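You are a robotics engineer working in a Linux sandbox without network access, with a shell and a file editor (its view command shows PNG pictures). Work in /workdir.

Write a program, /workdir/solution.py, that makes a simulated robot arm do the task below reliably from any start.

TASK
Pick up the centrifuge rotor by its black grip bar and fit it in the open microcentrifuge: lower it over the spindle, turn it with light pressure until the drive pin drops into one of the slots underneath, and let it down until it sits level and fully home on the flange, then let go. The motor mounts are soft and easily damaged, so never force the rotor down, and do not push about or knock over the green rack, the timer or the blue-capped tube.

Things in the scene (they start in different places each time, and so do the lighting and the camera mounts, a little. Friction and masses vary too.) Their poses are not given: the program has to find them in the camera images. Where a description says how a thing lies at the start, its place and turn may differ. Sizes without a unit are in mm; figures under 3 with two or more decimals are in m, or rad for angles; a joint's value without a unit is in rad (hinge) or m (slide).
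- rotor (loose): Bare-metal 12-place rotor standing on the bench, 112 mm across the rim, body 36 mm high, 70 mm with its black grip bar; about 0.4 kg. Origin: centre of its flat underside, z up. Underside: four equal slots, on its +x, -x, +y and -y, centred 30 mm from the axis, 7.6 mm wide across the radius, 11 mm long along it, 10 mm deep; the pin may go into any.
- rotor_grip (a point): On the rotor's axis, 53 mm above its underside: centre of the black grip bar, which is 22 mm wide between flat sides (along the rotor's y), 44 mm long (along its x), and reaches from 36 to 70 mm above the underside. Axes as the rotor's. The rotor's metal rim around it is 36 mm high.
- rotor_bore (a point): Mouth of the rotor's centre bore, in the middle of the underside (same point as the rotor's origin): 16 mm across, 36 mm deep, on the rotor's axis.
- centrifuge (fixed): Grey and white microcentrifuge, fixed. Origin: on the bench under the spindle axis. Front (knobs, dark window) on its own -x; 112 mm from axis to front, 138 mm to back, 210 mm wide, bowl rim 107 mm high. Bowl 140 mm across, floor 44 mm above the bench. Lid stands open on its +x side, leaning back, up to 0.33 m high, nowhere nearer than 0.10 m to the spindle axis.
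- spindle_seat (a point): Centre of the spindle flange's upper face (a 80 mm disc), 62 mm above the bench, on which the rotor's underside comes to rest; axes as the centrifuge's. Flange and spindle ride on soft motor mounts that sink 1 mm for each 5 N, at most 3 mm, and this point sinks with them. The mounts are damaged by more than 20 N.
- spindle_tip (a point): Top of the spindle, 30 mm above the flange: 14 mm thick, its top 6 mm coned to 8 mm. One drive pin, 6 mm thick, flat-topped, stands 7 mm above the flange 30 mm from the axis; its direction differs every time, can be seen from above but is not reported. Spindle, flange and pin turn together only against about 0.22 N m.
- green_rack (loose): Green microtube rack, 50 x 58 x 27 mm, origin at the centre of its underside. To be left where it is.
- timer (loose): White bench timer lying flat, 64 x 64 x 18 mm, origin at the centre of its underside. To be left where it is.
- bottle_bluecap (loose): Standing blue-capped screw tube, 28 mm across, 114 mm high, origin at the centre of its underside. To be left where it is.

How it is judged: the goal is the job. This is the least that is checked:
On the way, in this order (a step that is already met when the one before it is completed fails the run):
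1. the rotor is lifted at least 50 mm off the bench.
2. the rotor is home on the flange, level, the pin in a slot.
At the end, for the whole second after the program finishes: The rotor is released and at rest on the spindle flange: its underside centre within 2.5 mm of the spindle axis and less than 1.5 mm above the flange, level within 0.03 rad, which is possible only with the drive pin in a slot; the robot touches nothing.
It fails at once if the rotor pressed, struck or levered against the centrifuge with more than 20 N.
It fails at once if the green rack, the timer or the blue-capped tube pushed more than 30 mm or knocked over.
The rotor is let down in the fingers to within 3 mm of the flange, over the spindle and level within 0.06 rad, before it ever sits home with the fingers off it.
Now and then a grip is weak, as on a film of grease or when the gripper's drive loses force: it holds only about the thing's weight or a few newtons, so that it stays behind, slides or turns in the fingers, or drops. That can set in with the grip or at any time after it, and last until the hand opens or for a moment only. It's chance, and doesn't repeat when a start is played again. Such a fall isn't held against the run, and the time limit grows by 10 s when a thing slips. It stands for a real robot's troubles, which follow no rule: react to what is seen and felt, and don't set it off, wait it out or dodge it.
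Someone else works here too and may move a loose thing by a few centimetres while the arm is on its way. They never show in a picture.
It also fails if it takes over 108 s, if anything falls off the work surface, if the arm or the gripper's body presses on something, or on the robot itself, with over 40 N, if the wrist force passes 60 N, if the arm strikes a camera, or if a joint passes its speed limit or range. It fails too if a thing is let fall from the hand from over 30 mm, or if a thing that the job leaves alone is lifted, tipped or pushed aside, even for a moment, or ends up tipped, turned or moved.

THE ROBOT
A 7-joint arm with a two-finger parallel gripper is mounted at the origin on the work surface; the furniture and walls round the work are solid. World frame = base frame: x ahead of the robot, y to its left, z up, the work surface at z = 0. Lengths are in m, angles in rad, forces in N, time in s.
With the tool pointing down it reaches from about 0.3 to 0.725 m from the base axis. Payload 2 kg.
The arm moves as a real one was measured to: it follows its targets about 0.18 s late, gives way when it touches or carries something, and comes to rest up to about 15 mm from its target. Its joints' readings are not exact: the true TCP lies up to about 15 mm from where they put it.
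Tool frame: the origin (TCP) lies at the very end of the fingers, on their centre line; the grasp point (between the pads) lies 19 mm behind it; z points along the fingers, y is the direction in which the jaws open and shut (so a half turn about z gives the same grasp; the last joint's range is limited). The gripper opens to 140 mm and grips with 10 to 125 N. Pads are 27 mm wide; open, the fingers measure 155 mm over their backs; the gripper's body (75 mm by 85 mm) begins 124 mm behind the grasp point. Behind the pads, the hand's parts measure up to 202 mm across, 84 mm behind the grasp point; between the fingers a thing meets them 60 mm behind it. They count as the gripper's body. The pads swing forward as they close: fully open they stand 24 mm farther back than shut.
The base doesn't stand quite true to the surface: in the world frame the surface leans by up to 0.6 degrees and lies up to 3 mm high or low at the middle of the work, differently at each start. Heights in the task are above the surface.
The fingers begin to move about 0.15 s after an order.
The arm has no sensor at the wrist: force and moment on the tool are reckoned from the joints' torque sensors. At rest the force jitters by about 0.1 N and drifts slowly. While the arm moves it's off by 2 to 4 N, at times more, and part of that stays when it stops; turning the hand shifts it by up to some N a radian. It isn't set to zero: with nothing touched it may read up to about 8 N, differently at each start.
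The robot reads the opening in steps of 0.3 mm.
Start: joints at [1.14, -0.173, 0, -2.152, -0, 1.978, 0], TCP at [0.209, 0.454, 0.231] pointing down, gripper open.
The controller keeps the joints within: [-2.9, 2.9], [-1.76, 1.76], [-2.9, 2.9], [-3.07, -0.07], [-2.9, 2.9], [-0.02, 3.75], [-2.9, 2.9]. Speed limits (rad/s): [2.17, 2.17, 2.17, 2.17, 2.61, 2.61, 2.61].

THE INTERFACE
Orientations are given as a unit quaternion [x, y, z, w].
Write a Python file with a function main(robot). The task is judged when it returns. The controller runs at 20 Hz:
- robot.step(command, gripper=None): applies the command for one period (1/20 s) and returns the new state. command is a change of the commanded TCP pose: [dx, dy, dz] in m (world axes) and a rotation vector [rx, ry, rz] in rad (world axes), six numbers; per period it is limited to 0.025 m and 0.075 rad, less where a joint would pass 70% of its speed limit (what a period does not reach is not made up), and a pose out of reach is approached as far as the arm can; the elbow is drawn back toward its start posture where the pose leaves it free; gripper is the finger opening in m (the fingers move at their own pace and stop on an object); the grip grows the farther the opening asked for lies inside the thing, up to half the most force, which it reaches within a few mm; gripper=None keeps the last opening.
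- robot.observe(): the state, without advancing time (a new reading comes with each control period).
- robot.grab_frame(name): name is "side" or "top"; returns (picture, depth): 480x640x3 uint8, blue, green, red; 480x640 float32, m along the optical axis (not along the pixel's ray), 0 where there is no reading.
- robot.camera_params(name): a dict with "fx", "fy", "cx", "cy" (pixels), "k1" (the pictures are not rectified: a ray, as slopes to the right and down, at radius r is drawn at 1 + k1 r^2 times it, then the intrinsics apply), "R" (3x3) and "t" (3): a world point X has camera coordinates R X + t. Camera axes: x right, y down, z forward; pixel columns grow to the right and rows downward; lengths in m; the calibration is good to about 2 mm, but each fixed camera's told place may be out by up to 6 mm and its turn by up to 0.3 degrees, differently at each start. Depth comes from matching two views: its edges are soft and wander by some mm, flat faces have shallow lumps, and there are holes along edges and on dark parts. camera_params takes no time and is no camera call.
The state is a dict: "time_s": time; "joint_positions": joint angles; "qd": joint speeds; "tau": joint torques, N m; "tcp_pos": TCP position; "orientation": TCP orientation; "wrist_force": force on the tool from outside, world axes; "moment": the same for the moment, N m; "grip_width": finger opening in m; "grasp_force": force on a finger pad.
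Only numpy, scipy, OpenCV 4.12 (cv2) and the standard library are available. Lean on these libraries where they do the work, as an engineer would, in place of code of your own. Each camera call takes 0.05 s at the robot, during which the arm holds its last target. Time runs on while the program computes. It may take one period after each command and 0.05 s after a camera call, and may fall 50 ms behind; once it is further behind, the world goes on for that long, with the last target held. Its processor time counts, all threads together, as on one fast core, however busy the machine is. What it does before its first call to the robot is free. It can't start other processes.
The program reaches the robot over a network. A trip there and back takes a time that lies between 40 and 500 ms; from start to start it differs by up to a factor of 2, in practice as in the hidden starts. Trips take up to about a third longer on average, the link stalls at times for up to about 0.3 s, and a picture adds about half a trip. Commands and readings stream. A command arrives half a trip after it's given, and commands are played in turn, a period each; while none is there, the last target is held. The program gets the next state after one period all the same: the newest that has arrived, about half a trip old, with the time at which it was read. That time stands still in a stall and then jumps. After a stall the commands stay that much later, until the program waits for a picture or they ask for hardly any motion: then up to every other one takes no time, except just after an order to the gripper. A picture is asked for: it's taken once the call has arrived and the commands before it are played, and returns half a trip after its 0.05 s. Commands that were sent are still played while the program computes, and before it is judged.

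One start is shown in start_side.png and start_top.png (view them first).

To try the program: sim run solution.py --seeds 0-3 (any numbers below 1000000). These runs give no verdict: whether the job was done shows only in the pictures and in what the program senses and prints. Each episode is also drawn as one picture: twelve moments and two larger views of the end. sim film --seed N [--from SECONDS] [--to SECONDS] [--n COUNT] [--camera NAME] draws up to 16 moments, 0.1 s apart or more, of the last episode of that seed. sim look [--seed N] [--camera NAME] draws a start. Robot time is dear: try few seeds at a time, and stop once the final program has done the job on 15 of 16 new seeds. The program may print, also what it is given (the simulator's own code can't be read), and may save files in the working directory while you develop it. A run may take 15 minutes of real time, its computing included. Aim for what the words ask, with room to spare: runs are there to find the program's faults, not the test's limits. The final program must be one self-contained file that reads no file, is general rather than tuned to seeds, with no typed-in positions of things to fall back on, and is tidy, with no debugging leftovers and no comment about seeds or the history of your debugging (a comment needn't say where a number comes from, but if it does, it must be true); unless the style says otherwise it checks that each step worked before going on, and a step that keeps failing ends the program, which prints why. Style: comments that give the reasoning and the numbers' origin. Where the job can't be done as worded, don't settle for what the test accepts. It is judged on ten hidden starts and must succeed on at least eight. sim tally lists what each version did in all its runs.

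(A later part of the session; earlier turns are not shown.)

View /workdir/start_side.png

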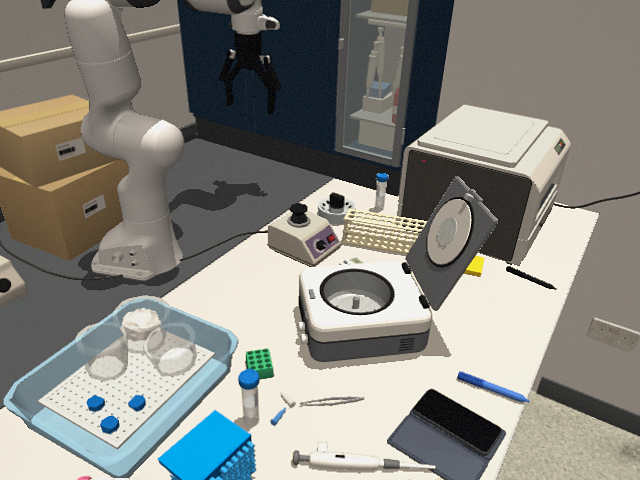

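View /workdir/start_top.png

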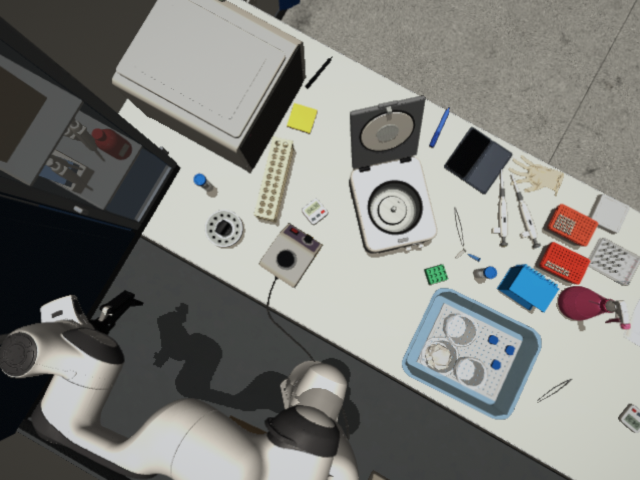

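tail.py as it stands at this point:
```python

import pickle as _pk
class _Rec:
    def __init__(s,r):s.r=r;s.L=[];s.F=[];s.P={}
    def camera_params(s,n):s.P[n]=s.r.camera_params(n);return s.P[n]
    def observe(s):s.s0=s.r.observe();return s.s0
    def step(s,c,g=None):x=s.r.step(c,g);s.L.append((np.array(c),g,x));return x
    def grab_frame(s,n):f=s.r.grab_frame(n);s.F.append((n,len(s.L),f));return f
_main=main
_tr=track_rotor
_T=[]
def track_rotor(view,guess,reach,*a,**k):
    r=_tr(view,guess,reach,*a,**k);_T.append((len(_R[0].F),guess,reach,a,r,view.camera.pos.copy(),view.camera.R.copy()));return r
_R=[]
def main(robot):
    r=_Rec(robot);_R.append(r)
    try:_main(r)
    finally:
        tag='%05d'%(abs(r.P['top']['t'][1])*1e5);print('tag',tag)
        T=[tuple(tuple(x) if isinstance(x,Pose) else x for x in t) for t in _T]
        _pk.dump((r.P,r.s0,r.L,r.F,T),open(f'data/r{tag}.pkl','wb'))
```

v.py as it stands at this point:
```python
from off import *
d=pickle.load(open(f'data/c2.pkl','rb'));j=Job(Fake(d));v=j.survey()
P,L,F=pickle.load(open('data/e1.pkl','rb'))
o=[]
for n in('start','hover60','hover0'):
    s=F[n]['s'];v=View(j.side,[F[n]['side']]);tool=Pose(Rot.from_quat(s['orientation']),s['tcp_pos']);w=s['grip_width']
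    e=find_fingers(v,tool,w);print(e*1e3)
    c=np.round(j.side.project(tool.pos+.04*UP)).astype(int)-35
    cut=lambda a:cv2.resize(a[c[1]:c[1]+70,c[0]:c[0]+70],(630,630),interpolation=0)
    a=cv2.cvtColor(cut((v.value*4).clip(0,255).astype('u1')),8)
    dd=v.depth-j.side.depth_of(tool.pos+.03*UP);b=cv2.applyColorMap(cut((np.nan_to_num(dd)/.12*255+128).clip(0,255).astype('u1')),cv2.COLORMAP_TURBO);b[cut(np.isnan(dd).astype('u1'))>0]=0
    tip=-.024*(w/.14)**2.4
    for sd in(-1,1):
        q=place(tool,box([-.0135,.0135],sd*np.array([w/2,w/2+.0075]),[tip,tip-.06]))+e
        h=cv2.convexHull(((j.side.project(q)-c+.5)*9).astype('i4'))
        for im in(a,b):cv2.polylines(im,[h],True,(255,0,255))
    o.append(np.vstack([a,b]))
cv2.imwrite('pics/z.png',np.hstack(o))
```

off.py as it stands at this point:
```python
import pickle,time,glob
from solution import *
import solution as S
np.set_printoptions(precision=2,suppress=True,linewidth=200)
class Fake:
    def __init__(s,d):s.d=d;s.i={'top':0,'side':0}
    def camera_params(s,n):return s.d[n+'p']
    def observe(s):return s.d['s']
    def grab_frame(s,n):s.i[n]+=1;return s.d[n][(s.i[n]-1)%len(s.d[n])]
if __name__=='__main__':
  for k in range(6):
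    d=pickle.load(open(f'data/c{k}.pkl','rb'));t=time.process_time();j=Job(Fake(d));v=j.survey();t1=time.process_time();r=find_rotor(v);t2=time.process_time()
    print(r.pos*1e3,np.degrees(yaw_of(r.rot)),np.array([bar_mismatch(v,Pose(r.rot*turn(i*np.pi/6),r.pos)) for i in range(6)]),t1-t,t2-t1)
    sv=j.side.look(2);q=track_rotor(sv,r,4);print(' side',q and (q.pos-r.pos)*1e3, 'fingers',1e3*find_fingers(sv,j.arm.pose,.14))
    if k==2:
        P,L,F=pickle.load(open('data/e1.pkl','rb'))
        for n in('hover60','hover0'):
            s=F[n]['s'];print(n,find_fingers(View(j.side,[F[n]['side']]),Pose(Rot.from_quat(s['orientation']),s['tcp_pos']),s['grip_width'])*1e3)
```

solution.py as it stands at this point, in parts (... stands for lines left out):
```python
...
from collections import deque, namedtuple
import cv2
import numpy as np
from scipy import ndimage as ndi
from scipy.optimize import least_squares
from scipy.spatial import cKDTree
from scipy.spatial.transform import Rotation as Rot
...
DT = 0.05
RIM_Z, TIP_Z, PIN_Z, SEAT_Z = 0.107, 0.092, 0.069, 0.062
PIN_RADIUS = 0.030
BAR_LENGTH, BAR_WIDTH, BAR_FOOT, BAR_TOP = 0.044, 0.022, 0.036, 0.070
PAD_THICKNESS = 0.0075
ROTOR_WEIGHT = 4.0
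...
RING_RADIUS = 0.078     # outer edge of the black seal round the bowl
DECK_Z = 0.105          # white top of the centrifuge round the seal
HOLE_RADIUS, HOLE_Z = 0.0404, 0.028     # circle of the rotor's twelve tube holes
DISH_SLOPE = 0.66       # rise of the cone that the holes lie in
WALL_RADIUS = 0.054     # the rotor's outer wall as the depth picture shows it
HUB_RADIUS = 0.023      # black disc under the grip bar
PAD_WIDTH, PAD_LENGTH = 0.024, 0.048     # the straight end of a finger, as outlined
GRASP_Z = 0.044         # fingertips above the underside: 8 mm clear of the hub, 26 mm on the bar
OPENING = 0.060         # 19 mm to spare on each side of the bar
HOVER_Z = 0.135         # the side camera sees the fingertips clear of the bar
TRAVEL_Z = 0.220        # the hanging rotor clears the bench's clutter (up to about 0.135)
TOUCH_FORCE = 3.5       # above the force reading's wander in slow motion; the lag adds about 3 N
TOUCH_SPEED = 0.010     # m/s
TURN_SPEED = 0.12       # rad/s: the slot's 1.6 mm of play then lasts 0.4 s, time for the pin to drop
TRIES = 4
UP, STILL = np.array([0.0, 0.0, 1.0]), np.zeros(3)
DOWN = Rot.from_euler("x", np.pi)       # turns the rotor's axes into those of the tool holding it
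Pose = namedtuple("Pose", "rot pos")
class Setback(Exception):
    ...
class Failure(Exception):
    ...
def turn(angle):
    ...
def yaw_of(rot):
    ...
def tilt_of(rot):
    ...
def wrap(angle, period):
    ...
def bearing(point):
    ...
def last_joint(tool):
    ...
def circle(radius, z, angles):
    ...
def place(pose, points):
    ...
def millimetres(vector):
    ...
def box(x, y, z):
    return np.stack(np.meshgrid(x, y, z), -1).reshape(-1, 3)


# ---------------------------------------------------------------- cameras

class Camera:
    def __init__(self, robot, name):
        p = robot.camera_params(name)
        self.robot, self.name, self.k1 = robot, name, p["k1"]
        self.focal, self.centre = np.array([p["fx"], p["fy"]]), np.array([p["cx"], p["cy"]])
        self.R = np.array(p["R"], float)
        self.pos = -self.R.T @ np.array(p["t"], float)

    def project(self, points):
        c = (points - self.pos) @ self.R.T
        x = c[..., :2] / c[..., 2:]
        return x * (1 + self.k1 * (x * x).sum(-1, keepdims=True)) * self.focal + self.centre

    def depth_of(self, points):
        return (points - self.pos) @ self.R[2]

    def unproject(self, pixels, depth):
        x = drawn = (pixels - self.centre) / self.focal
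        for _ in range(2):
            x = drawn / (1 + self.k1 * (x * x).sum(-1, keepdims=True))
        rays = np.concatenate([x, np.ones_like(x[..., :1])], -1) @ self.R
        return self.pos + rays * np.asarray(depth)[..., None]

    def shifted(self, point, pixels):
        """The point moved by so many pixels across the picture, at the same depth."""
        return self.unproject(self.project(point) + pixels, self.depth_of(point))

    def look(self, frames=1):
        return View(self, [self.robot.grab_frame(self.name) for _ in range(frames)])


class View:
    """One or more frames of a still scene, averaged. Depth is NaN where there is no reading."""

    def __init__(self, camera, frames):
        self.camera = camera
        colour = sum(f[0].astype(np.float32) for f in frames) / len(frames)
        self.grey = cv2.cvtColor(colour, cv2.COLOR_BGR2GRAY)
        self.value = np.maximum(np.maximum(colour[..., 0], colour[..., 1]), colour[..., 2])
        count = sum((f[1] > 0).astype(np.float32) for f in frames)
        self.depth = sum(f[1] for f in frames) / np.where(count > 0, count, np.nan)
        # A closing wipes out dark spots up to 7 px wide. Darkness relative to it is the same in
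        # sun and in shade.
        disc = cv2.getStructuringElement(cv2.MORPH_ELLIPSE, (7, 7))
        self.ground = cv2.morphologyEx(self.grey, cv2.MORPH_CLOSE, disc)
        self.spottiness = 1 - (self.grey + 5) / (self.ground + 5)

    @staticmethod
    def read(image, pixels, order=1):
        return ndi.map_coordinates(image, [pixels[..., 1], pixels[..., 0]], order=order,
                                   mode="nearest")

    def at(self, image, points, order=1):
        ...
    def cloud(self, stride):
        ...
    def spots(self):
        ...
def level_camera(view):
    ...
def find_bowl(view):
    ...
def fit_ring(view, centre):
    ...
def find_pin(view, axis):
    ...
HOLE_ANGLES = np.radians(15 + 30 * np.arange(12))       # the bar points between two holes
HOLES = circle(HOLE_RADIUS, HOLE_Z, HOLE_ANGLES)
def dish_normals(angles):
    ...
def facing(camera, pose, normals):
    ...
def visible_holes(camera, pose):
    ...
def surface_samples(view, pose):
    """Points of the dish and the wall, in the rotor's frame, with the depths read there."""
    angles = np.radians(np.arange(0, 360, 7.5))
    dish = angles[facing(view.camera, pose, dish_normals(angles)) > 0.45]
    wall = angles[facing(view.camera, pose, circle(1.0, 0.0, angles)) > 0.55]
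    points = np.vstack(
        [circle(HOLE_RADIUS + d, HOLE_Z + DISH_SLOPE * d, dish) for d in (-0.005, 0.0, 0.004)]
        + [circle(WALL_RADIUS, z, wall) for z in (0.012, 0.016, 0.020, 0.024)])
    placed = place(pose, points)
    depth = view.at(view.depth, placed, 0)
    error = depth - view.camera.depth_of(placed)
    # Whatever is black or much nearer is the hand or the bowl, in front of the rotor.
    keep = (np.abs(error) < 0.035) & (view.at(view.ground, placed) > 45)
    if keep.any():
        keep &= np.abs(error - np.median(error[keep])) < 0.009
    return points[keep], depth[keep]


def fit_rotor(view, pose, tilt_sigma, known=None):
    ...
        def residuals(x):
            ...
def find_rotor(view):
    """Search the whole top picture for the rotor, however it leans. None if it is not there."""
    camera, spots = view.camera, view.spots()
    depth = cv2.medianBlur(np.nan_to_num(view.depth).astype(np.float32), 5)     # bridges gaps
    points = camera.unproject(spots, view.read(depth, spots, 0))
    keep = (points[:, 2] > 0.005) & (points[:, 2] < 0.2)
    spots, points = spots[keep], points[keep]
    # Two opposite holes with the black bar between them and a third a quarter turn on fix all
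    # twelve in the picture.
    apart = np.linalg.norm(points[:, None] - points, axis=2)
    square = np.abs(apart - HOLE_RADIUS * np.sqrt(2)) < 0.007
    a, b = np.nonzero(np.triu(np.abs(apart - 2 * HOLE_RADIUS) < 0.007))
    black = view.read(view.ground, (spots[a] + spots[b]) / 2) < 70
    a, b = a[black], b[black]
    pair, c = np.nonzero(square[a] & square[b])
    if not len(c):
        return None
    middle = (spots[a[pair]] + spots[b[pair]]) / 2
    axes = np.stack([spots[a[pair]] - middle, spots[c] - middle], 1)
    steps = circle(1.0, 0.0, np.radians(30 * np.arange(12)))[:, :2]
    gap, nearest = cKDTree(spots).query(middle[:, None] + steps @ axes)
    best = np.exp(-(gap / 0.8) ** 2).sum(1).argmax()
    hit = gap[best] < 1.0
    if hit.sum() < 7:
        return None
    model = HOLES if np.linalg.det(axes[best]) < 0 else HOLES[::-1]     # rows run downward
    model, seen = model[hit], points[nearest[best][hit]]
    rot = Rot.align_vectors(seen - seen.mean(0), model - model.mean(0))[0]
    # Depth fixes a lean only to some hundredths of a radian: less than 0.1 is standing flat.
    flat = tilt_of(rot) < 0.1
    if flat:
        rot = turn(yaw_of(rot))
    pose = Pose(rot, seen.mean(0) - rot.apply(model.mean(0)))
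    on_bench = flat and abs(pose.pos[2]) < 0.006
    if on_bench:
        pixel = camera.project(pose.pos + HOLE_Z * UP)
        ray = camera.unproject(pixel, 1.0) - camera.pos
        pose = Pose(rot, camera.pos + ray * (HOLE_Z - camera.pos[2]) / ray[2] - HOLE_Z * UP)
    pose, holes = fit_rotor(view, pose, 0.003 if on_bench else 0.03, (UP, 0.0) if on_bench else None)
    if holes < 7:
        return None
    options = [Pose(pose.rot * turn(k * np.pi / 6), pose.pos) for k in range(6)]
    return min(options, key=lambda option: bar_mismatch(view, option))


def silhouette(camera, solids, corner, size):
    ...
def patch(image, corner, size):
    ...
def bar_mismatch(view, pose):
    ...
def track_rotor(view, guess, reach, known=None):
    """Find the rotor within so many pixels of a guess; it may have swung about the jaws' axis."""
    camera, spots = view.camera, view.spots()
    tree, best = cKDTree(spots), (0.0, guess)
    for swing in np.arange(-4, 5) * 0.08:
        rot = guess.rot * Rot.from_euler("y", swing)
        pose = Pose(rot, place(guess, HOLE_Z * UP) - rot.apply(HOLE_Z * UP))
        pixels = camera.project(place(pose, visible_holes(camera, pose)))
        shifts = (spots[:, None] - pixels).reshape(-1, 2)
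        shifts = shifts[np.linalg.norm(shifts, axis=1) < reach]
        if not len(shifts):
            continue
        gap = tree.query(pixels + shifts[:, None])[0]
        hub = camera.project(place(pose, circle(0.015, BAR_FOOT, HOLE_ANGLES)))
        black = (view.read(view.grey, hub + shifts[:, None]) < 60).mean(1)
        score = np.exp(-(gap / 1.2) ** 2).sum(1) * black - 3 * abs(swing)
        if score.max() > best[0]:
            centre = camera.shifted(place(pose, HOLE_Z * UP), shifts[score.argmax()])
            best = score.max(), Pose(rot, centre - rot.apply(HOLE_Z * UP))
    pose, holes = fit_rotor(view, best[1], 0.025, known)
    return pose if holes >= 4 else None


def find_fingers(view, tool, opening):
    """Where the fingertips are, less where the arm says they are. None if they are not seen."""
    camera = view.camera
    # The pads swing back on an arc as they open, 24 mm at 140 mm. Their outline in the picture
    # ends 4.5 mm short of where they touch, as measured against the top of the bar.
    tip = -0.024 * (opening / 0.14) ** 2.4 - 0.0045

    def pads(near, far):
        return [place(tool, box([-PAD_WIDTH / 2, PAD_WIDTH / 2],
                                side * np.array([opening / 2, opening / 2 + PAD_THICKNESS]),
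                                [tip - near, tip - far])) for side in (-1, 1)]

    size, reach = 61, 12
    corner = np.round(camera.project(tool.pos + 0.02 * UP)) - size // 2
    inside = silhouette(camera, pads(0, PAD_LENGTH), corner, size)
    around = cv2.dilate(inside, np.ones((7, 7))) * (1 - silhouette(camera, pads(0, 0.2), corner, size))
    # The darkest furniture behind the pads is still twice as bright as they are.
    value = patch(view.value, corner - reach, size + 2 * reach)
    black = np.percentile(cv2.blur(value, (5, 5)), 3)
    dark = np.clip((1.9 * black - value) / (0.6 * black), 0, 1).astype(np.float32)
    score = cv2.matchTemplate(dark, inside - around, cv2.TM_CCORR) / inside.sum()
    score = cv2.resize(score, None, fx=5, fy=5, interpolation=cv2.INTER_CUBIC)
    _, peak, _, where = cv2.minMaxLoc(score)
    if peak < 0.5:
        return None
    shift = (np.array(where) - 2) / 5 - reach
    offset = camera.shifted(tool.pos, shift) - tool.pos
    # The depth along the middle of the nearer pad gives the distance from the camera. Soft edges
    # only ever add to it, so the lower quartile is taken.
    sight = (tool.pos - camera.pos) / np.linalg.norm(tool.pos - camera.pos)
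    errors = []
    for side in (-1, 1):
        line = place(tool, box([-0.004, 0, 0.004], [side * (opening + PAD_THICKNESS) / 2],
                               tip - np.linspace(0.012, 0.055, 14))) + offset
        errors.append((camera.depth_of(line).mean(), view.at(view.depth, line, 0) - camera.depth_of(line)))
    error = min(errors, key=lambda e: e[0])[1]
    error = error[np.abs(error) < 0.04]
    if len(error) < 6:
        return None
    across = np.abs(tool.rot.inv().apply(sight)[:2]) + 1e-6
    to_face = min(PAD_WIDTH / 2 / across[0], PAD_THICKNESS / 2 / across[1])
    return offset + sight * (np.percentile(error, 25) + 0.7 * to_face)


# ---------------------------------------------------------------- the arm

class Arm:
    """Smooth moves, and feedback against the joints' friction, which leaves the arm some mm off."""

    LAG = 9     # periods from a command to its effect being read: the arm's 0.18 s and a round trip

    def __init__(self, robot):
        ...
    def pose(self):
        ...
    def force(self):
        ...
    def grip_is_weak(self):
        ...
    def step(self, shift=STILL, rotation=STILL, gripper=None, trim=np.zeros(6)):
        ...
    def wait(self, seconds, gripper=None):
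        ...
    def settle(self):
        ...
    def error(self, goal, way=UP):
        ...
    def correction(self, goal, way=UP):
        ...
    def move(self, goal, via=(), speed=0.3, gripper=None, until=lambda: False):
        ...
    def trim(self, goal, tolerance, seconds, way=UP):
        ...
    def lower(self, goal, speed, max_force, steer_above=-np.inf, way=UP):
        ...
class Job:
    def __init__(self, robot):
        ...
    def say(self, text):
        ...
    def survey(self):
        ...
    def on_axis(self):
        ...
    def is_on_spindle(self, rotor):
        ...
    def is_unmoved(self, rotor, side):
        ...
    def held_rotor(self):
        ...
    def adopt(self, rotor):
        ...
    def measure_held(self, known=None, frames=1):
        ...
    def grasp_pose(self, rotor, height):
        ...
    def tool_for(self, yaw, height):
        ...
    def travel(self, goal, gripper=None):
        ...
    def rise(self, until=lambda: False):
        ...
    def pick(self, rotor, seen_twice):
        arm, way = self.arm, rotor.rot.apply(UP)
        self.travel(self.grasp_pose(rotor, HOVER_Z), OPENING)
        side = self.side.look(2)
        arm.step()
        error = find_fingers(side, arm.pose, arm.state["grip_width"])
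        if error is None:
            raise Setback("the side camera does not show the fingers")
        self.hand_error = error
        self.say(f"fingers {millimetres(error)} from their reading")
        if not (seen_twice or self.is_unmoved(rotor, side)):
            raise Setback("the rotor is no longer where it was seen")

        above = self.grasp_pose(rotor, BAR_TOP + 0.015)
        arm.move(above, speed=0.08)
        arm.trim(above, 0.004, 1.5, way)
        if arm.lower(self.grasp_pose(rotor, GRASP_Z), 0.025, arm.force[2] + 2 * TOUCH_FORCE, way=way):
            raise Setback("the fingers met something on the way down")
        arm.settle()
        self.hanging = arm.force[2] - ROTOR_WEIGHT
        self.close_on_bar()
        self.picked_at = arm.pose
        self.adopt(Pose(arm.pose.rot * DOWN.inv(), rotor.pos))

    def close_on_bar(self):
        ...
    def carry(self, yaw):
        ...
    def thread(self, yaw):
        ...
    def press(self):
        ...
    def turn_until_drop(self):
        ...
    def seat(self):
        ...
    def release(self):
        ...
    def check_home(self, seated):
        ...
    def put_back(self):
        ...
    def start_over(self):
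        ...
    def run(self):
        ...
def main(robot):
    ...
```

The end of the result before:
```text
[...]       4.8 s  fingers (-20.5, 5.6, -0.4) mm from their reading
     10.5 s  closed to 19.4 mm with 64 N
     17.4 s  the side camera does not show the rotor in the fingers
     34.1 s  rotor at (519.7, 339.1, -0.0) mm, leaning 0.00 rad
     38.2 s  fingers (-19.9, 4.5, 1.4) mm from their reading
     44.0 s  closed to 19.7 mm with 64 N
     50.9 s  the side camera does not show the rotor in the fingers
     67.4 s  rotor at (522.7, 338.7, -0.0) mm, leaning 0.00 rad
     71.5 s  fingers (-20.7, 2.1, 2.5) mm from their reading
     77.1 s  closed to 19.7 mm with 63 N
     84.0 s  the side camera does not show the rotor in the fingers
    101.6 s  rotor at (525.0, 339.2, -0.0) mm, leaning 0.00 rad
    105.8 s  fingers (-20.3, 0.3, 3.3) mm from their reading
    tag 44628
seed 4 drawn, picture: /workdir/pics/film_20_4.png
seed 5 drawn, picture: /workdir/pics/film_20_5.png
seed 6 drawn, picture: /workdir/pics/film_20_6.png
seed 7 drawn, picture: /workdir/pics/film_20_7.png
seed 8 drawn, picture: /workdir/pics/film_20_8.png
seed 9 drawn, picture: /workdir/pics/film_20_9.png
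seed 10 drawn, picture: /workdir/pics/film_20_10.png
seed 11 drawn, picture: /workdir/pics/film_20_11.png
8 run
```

```bash
cd /workdir; cat > rp.py <<'E'
import pickle,glob,io,contextlib
from off import *
def load(tag):
    P,s0,L,F,T=pickle.load(open(f'data/r{tag}.pkl','rb'))
    d={'s':s0,'topp':P['top'],'sidep':P['side'],'top':[f[2] for f in F[:2]],'side':[f[2] for f in F[2:4]]}
    j=Job(Fake(d))
    with contextlib.redirect_stdout(io.StringIO()):v=j.survey()
    return j,v,L,F,T
def tp(s):return Pose(Rot.from_quat(s['orientation']),s['tcp_pos'])
TAGS=[g[6:11] for g in sorted(glob.glob('data/r*.pkl'))]
E
cat > v.py <<'E'
from rp import *
o=[]
for tag in TAGS:
    j,v,L,F,T=load(tag);s=L[F[4][1]][2];v=View(j.side,[F[4][2],F[5][2]]);tool=tp(s);w=s['grip_width']
    e=find_fingers(v,tool,w);print(tag,e if e is None else e*1e3,w)
    ok=e is not None;e=e if ok else np.zeros(3)
    c=np.round(j.side.project(tool.pos+.03*UP)).astype(int)-35
    cut=lambda a:cv2.resize(a[c[1]:c[1]+70,c[0]:c[0]+70],(350,350),interpolation=0)
    a=cv2.cvtColor(cut((v.value*4).clip(0,255).astype('u1')),8)
    dd=v.depth-j.side.depth_of(tool.pos+.03*UP);b=cv2.applyColorMap(cut((np.nan_to_num(dd)/.12*255+128).clip(0,255).astype('u1')),cv2.COLORMAP_TURBO);b[cut(np.isnan(dd).astype('u1'))>0]=0
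    tip=-.024*(w/.14)**2.4-.0045
    for sd in(-1,1):
        q=place(tool,box([-.012,.012],sd*np.array([w/2,w/2+.0075]),[tip,tip-.048]))+e
        h=cv2.convexHull(((j.side.project(q)-c+.5)*5).astype('i4'))
        for im in(a,b):cv2.polylines(im,[h],True,(0,255,0) if ok else (255,0,255))
    o.append(np.vstack([a,b]))
o=(o+[o[0]*0]*12)[:12]
cv2.imwrite('pics/z.png',np.vstack([np.hstack(o[:6]),np.hstack(o[6:])]))
j,v,L,F,T=load('44628');o=[]
for t in T[:]:
    if t[2]!=18:continue
    v=View(j.side,[F[t[0]-1][2]]);g=Pose(*t[1]);c=np.round(j.side.project(g.pos+.03*UP)).astype(int)-45
    a=cv2.resize(F[t[0]-1][2][0][c[1]:c[1]+90,c[0]:c[0]+90],(720,720),interpolation=0)
    for p in v.spots():cv2.circle(a,tuple(((p-c+.5)*8).astype(int)),4,(0,255,0),-1)
    for p in j.side.project(place(g,visible_holes(j.side,g))):cv2.circle(a,tuple(((p-c+.5)*8).astype(int)),4,(0,0,255),-1)
    o.append(a)
cv2.imwrite('pics/h.png',np.hstack(o[::2][:2]))
E
python3 v.py
```

View /workdir/pics/z.png

View /workdir/pics/h.png

```text
41206 [-13.93   9.93  -1.79] 0.060134
42203 None 0.060134
42364 [-6.3  -1.46 -5.6 ] 0.060134
42491 [-6.64 -5.16 -1.07] 0.060134
42873 None 0.060134
43008 [-7.44  7.14 -5.79] 0.060134
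43534 [-10.23   4.14  -4.41] 0.060134
43710 [-7.65  3.57  2.02] 0.060134
43934 None 0.060134
44628 [-20.51   5.63  -0.41] 0.060134
45087 None 0.060134
```

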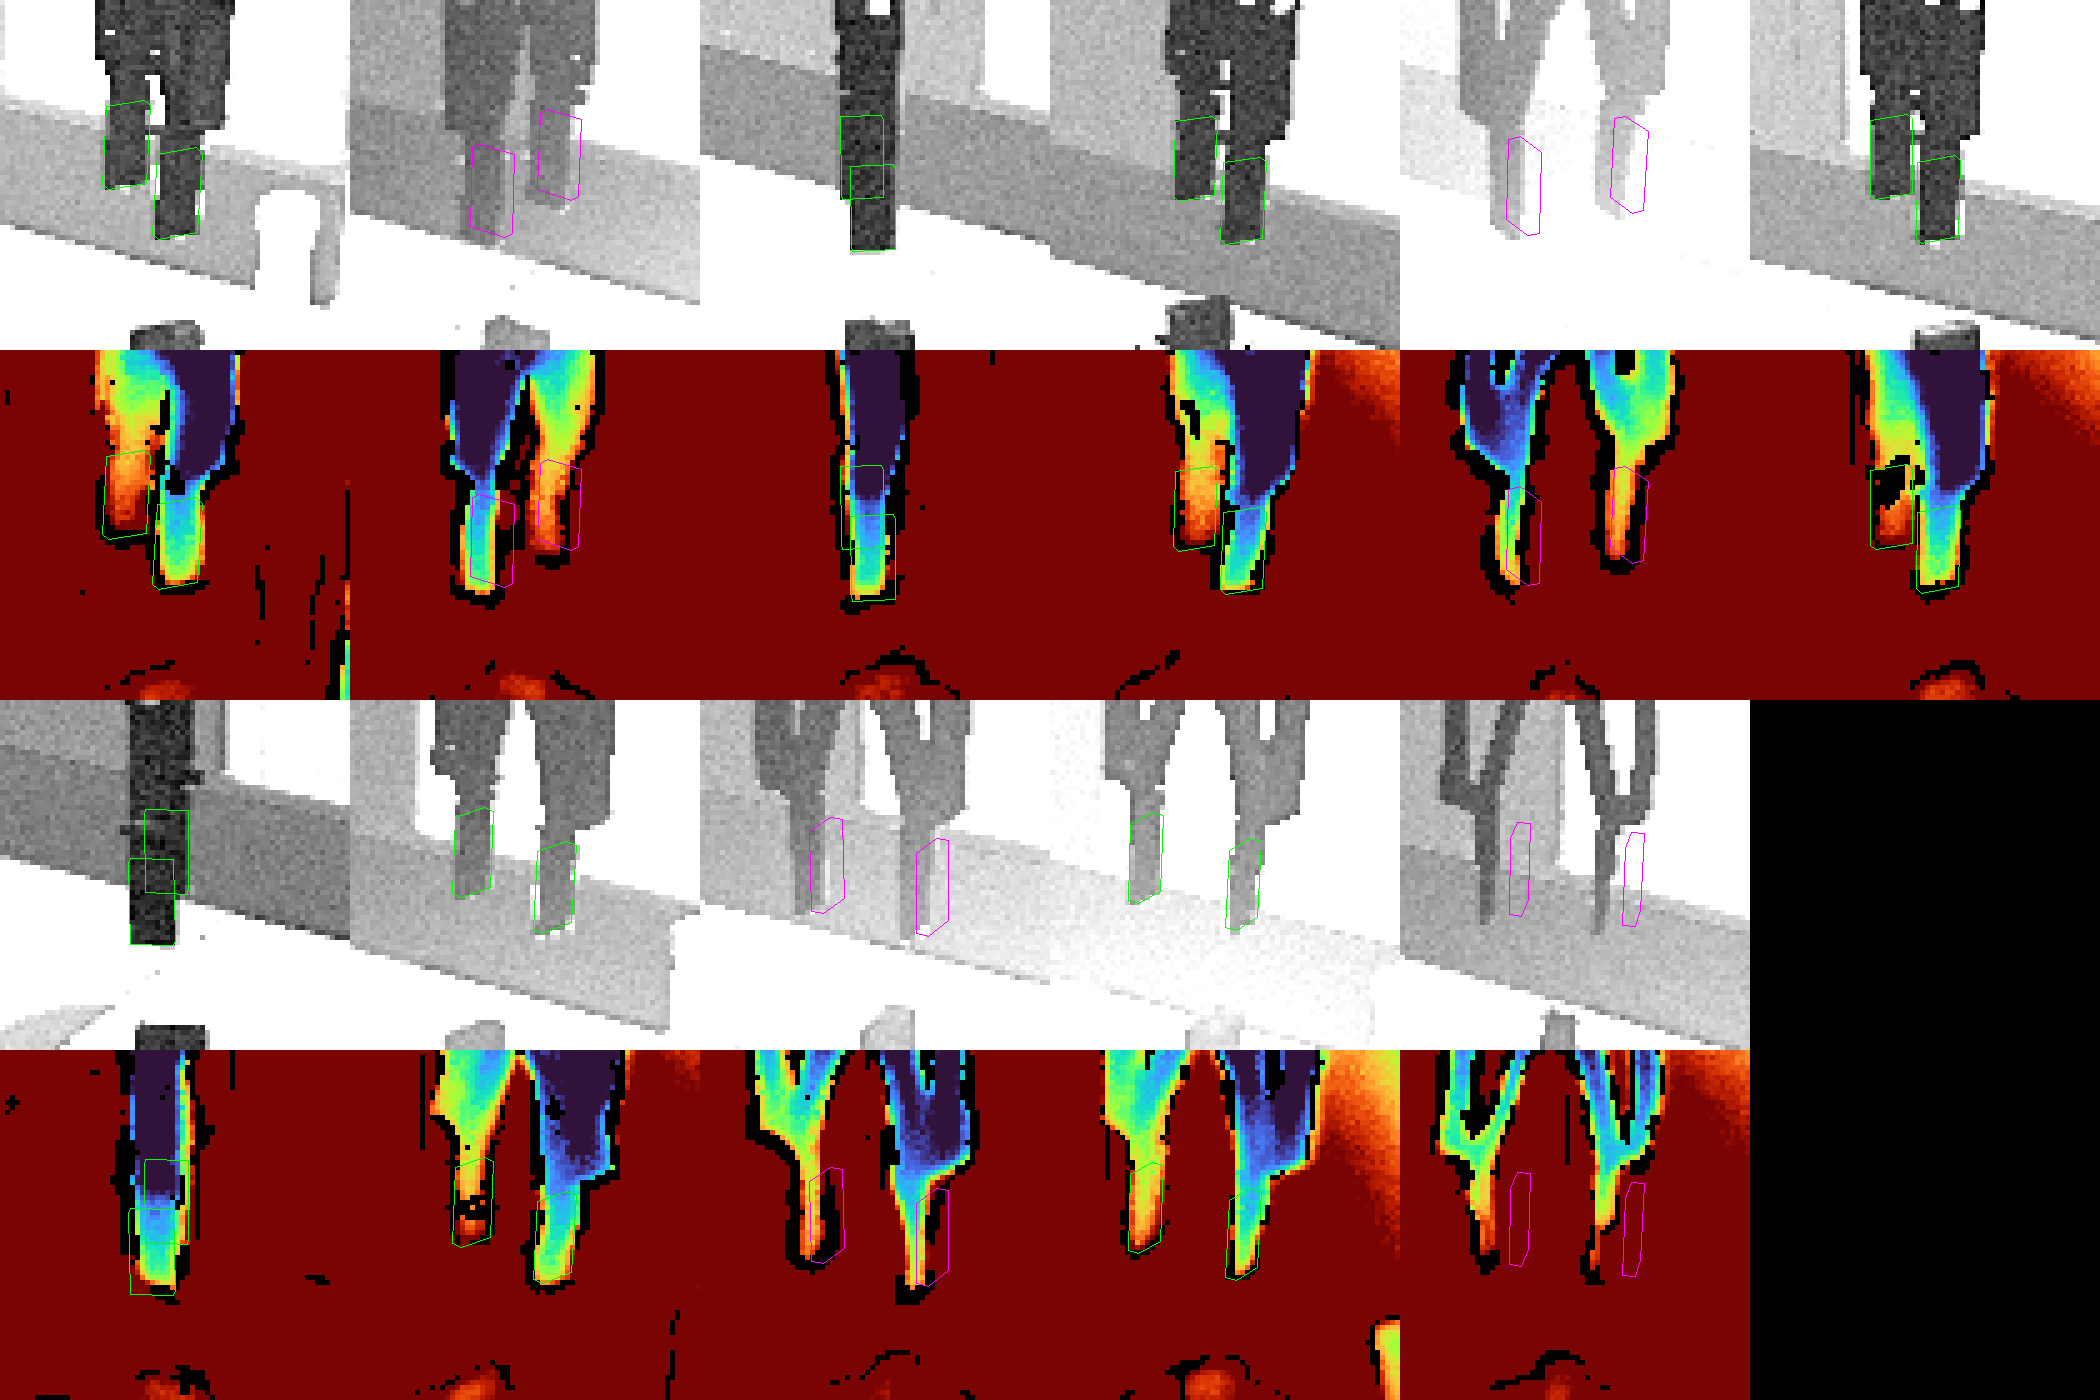

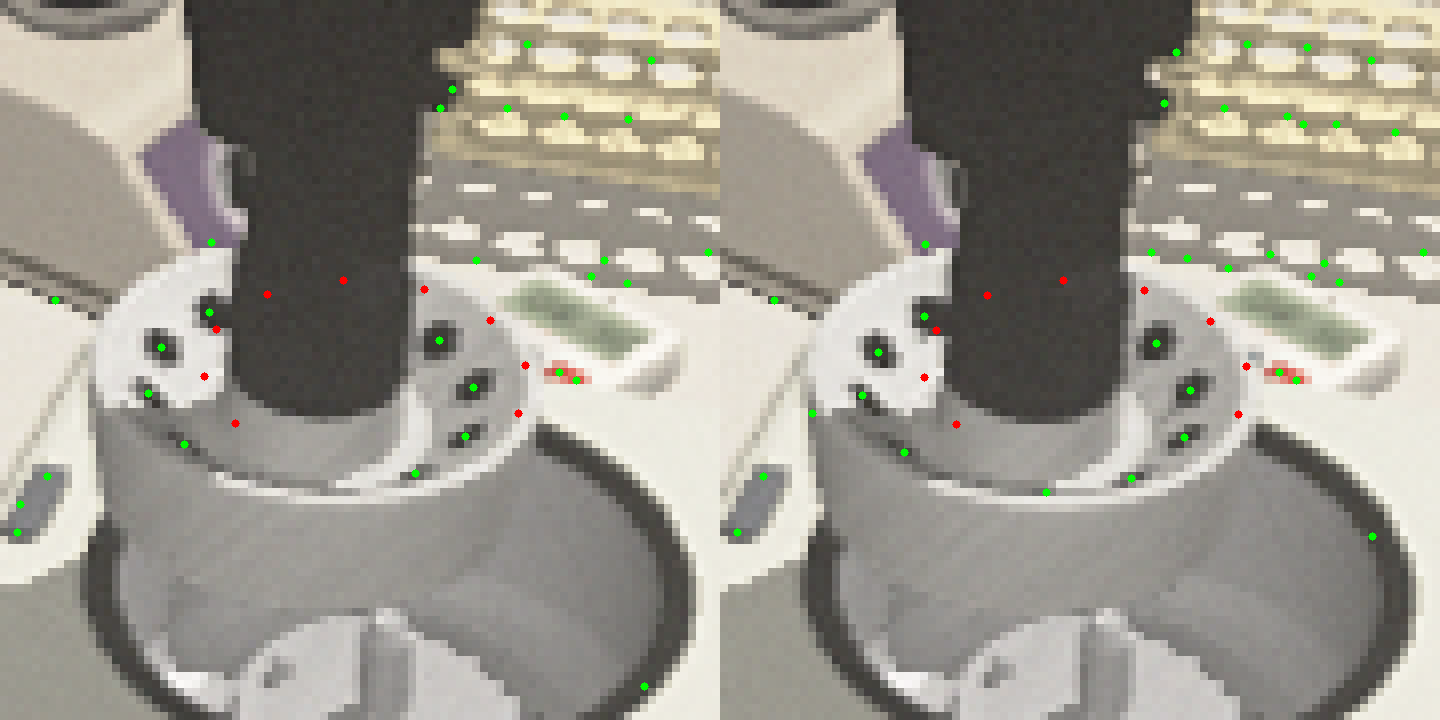

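```bash
cd /workdir; python3 - <<'E'
s=open('solution.py').read()
a=s.index("        # A closing wipes out");b=s.index("    @staticmethod")
s=s[:a]+'''        # Glare can lift black to a dark grey, so brightness is counted from the darkest thing nearby.
        black = cv2.erode(cv2.blur(self.grey, (5, 5)), np.ones((71, 71), np.uint8))
        self.light = np.maximum(self.grey - cv2.blur(np.minimum(black, 80), (21, 21)), 0)
        # A closing wipes out dark spots up to 7 px wide. Darkness relative to it is the same in
        # sun and in shade.
        disc = cv2.getStructuringElement(cv2.MORPH_ELLIPSE, (7, 7))
        self.ground = cv2.morphologyEx(self.light, cv2.MORPH_CLOSE, disc)
        self.spottiness = 1 - (self.light + 20) / (self.ground + 20)

'''+s[b:]
s=s.replace("(view.at(view.ground, placed) > 45)","(view.at(view.ground, placed) > BLACK)")
s=s.replace("(spots[a] + spots[b]) / 2) < 70","(spots[a] + spots[b]) / 2) < 1.5 * BLACK")
s=s.replace("view.read(view.grey, hub + shifts[:, None]) < 60","view.read(view.light, hub + shifts[:, None]) < 1.5 * BLACK")
s=s.replace("\nGRASP_Z","BLACK = 30              # grey levels above the local black: darker than metal in the shade\n\nGRASP_Z",1)
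a=s.index("def find_fingers");b=s.index("# ---------------------------------------------------------------- the arm")
s=s[:a]+'''def slopes(image):
    return np.dstack([cv2.Sobel(image, cv2.CV_32F, *d, scale=1 / 8) for d in ((1, 0), (0, 1))])


def find_fingers(view, tool):
    """Where the shut fingers' tips are, less where the arm says they are. None if not seen."""
    camera = view.camera
    # The outline in the picture ends 4.5 mm short of where the tips touch, as measured against
    # the top of the bar.
    tip = -0.0045
    size, reach = 51, 12        # 12 px are 35 mm, more than the arm's and the camera's errors
    corner = np.round(camera.project(place(tool, -0.025 * UP))) - size // 2

    def pads(length):
        solid = box([-PAD_WIDTH / 2, PAD_WIDTH / 2], [-PAD_THICKNESS, PAD_THICKNESS], [tip, tip - length])
        return silhouette(camera, [place(tool, solid)], corner, size)

    # The pads are only a little darker than the furniture behind them, so a faint edge counts
    # almost as much as a strong one. That they stand in front of it rules out false edges.
    inside, endless = pads(PAD_LENGTH), pads(0.2)
    outline = -slopes(endless) * cv2.dilate(inside, np.ones((5, 5)))[..., None]
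    edges = slopes(patch(view.value, corner - reach, size + 2 * reach))
    edges /= np.linalg.norm(edges, axis=2, keepdims=True) + 2
    edge_score = cv2.matchTemplate(edges, outline, cv2.TM_CCORR) / np.linalg.norm(outline, axis=2).sum()
    behind = (view.depth > camera.depth_of(tool.pos) + 0.05).astype(np.float32)
    behind = cv2.matchTemplate(patch(behind, corner - reach, size + 2 * reach), inside, cv2.TM_CCORR)
    score = cv2.resize(edge_score - 0.5 * behind / inside.sum(), None, fx=5, fy=5,
                       interpolation=cv2.INTER_CUBIC)
    _, peak, _, where = cv2.minMaxLoc(score)
    if peak < 0.3:
        return None
    offset = camera.shifted(tool.pos, (np.array(where) - 2) / 5 - reach) - tool.pos
    # The depth along the pad's back gives the distance from the camera. Soft edges only ever add
    # to it, so the lower quartile is taken.
    sight = (tool.pos - camera.pos) / np.linalg.norm(tool.pos - camera.pos)
    back = -np.sign(tool.rot.inv().apply(sight)[1]) * PAD_THICKNESS
    line = place(tool, box([-0.004, 0, 0.004], [back], tip - np.linspace(0.012, 0.055, 14))) + offset
    error = view.at(view.depth, line, 0) - camera.depth_of(line)
    error = error[np.abs(error) < 0.04]
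    if len(error) < 6:
        return None
    return offset + sight * np.percentile(error, 25)


'''+s[b:]
a=s.index("        self.travel(self.grasp_pose(rotor, HOVER_Z), OPENING)");b=s.index("        self.hand_error = error")
s=s[:a]+'''        # Shut and with their broad backs to the side camera, the fingers show best.
        hover = self.grasp_pose(rotor, HOVER_Z).pos
        self.travel(Pose(turn(bearing(hover - self.side.pos) - np.pi / 2) * DOWN, hover), gripper=0.0)
        side = self.side.look(2)
        arm.step()
        error = find_fingers(side, arm.pose)
        if error is None:
            raise Setback("the side camera does not show the fingers")
'''+s[b:]
s=s.replace("arm.move(above, speed=0.08)","arm.move(above, speed=0.08, gripper=OPENING)")
open('solution.py','w').write(s)
E
sed -i 's/1e3\*find_fingers(sv,j.arm.pose,.14)/0/' off.py; sed -i '/if k==2/,$d' off.py
cat > v.py <<'E'
from rp import *
d=pickle.load(open(f'data/c2.pkl','rb'));j=Job(Fake(d));v=j.survey()
P,L,F=pickle.load(open('data/e1.pkl','rb'))
print(find_fingers(View(j.side,[F['hover0']['side']]),tp(F['hover0']['s']))*1e3)
for tag in TAGS:
    j,v,L,F,T=load(tag);r=find_rotor(v);m=np.array([bar_mismatch(v,Pose(r.rot*turn(i*np.pi/6),r.pos)) for i in range(6)])
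    print(tag,r.pos*1e3,m-m[0])
    for t in T:
        q=track_rotor(View(j.side,[F[t[0]-1][2]]),Pose(*t[1]),t[2],*t[3]);o=t[4]
        print('   ',t[2],bool(t[3] and t[3][0]),q and (q.pos-j.axis)*1e3,q and q.rot.as_euler('xyz'),o and (o[1]-j.axis)*1e3)
E
python3 v.py; python3 off.py
```

```text
  0.0 s  spindle at (454.1, -259.5) mm, pin at 175 deg
[-7.71  2.66 -6.23]
41206 [547.49 259.07  -0.  ] [ 0.    9.69 32.09 37.38 25.51 14.32]
    4 False None None [ 21.12 530.66   0.93]
    18 False [  1.75  13.07 142.46] [ 0.02 -0.01  0.08] [  1.63  12.96 142.46]
    10 False [  1.8    0.38 116.6 ] [ 0.01 -0.01  0.08] [  1.44   0.09 116.64]
    10 False [-0.32  1.8  66.36] [-0.    0.02  0.12] [-0.29  0.35 67.65]
    12 True [-0.45  0.08 67.59] [-0.01  0.02  0.11] [-0.22  0.06 67.78]
    12 True [-0.36  0.12 60.97] [-0.01  0.02  0.29] [-0.09  0.09 61.06]
    8 True [-0.31  0.11 61.18] [-0.    0.01  0.29] [-0.24  0.1  61.06]
42203 [443.07 288.67  -0.02] [ 0.   12.59 26.78 35.86 29.1  10.43]
42364 [392.84 250.35  -0.01] [ 0.    5.38 17.8  23.43 19.23 11.29]
    18 False [ -3.25  11.41 146.45] [-0.    0.01 -0.59] [ -3.24  11.29 146.51]
    18 False [  4.88  -2.48 120.12] [-0.  -0.  -0.6] [  4.91  -2.69 120.19]
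    18 False [ 0.59  0.43 67.1 ] [ 0.01  0.02 -0.57] [ 0.49  0.43 67.02]
    18 True [ 0.71 -0.03 67.34] [ 0.    0.01 -0.57] [ 0.36  0.01 67.3 ]
    18 True [ 0.56 -0.02 61.15] [-0.    0.01 -0.83] [ 0.53 -0.02 61.01]
    8 True [ 0.15  0.01 61.79] [-0.01  0.01 -0.81] [ 0.07 -0.   61.57]
42491 [463.77 347.74  -0.01] [ 0.   11.21 36.03 45.78 32.9  11.01]
    3 False None None None
    4 False None None [-85.2  664.42  -0.8 ]
    18 False [  7.62  21.82 143.66] [ 0.04 -0.   -0.14] [  7.63  21.73 143.74]
    10 False [ -0.38  -0.74 117.69] [ 0.01  0.   -0.16] [ -0.52  -1.34 118.11]
    10 False [-0.52 -1.65 69.08] [ 0.   -0.   -0.17] [-0.47 -0.86 68.42]
    12 True [-0.38  0.07 67.63] [-0.    0.01 -0.16] [-0.58  0.11 67.72]
    12 True [ 0.35  0.01 61.21] [-0.   -0.    0.08] [ 0.31  0.02 61.29]
    8 True [ 0.69 -0.07 61.44] [-0.01 -0.    0.09] [ 0.41 -0.02 61.27]
42873 [411.97 268.9   -0.  ] [ 0.    7.38 26.14 35.77 31.74 10.6 ]
43008 [501.79 331.81   0.01] [ 0.   15.21 41.97 52.22 40.93 18.15]
    3 False None None None
    4 False None None [ 70.69 588.75   0.73]
    18 False [ -1.98  14.72 150.26] [0.01 0.   0.11] [ -1.98  14.7  150.17]
    10 False [ -0.46  -1.81 115.31] [0.   0.   0.12] [ -0.42  -1.39 115.09]
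    10 False [ 0.7  -0.94 68.36] [-0.01 -0.    0.11] [ 0.66 -1.16 68.47]
    12 True [ 0.71 -0.04 67.64] [-0.01 -0.    0.11] [ 0.62 -0.03 67.56]
    12 True [ 0.89  0.05 61.78] [-0.01  0.    0.35] [ 0.91  0.05 61.7 ]
    8 True [ 1.06  0.06 61.93] [-0.01  0.    0.35] [ 1.04  0.04 62.  ]
43534 [424.8  230.91   0.01] [ 0.    8.16 24.07 28.98 19.62  6.17]
    18 False [  4.51  24.63 147.03] [ 0.03 -0.02  0.46] [  4.39  24.34 147.18]
    18 False [  0.34   0.04 121.64] [ 0.02 -0.01  0.46] [  0.12  -0.24 121.69]
    18 False [ 0.65  3.35 64.89] [ 0.   -0.01  0.47] [ 0.51  3.79 64.72]
    18 True [ 0.09  0.03 67.37] [-0.   -0.01  0.47] [-0.2   0.1  67.34]
    18 True [-0.56  0.15 60.93] [-0.    0.01  0.23] [-0.3   0.11 60.96]
    8 True [ 0.21 -0.03 59.99] [-0.04 -0.    0.22] [-0.38  0.12 60.96]
43710 [520.88 307.29  -0.03] [ 0.   20.51 48.32 51.77 43.5  20.77]
    3 False None None None
43934 [460.11 268.66  -0.01] [ 0.   17.21 36.48 37.18 36.09 16.26]
44628 [517.58 339.03  -0.02] [ 0.   24.95 47.34 47.31 40.91 18.06]
    18 False [-22.44 -10.26 144.06] [-0.04  0.03 -0.65] None
    18 False [-22.39 -10.41 144.21] [-0.04  0.04 -0.63] None
    18 False [-22.84 -11.43 143.69] [-0.03  0.03 -0.63] None
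    18 False [-22.82 -11.31 143.66] [-0.03  0.03 -0.63] None
    18 False [-22.48 -11.1  144.17] [-0.03  0.03 -0.64] None
    18 False [-22.4  -12.23 144.96] [-0.03  0.03 -0.64] None
45087 [452.69 354.55   0.01] [ 0.   22.84 42.74 49.14 44.98 20.54]
  0.0 s  spindle at (538.1, -292.2) mm, pin at 182 deg
[463.77 347.74  -0.01] 23.090489227758326 [110.39 121.61 146.42 156.17 143.29 121.4 ] 0.13968637400000006 0.02188022799999989
 side [ 0.93  2.58 -1.1 ] fingers 0
  0.0 s  spindle at (445.3, -264.3) mm, pin at 288 deg
[501.79 331.81   0.01] 21.326186072246877 [145.56 160.78 187.53 197.79 186.49 163.71] 0.13001074899999998 0.02319458799999996
 side [-2.39  3.78 -0.06] fingers 0
  0.0 s  spindle at (454.1, -259.5) mm, pin at 175 deg
[473.55 350.17  -0.  ] 108.07467699126703 [121.58 135.89 157.21 172.27 166.05 136.3 ] 0.10031378800000001 0.021443488999999927
 side [-2.5   3.89  0.04] fingers 0
  0.0 s  spindle at (526.6, -271.3) mm, pin at 107 deg
[547.49 259.07  -0.  ] 21.239006044914266 [103.44 113.12 135.53 140.82 128.95 117.75] 0.10228733999999995 0.022204597999999853
 side [-0.    0.31  0.87] fingers 0
  0.0 s  spindle at (501.8, -206.4) mm, pin at 59 deg
[452.69 354.55   0.01] 79.41623837156038 [109.41 132.25 152.15 158.55 154.39 129.95] 0.10380355899999993 0.022908219000000063
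 side [-3.61  2.35 -1.32] fingers 0
  0.0 s  spindle at (636.1, -186.7) mm, pin at 15 deg
[424.8  230.91   0.01] -6.795366527829692 [105.46 113.63 129.54 134.45 125.09 111.64] 0.0988091980000001 0.019932277999999748
 side [-2.44 -1.9  -0.19] fingers 0
```

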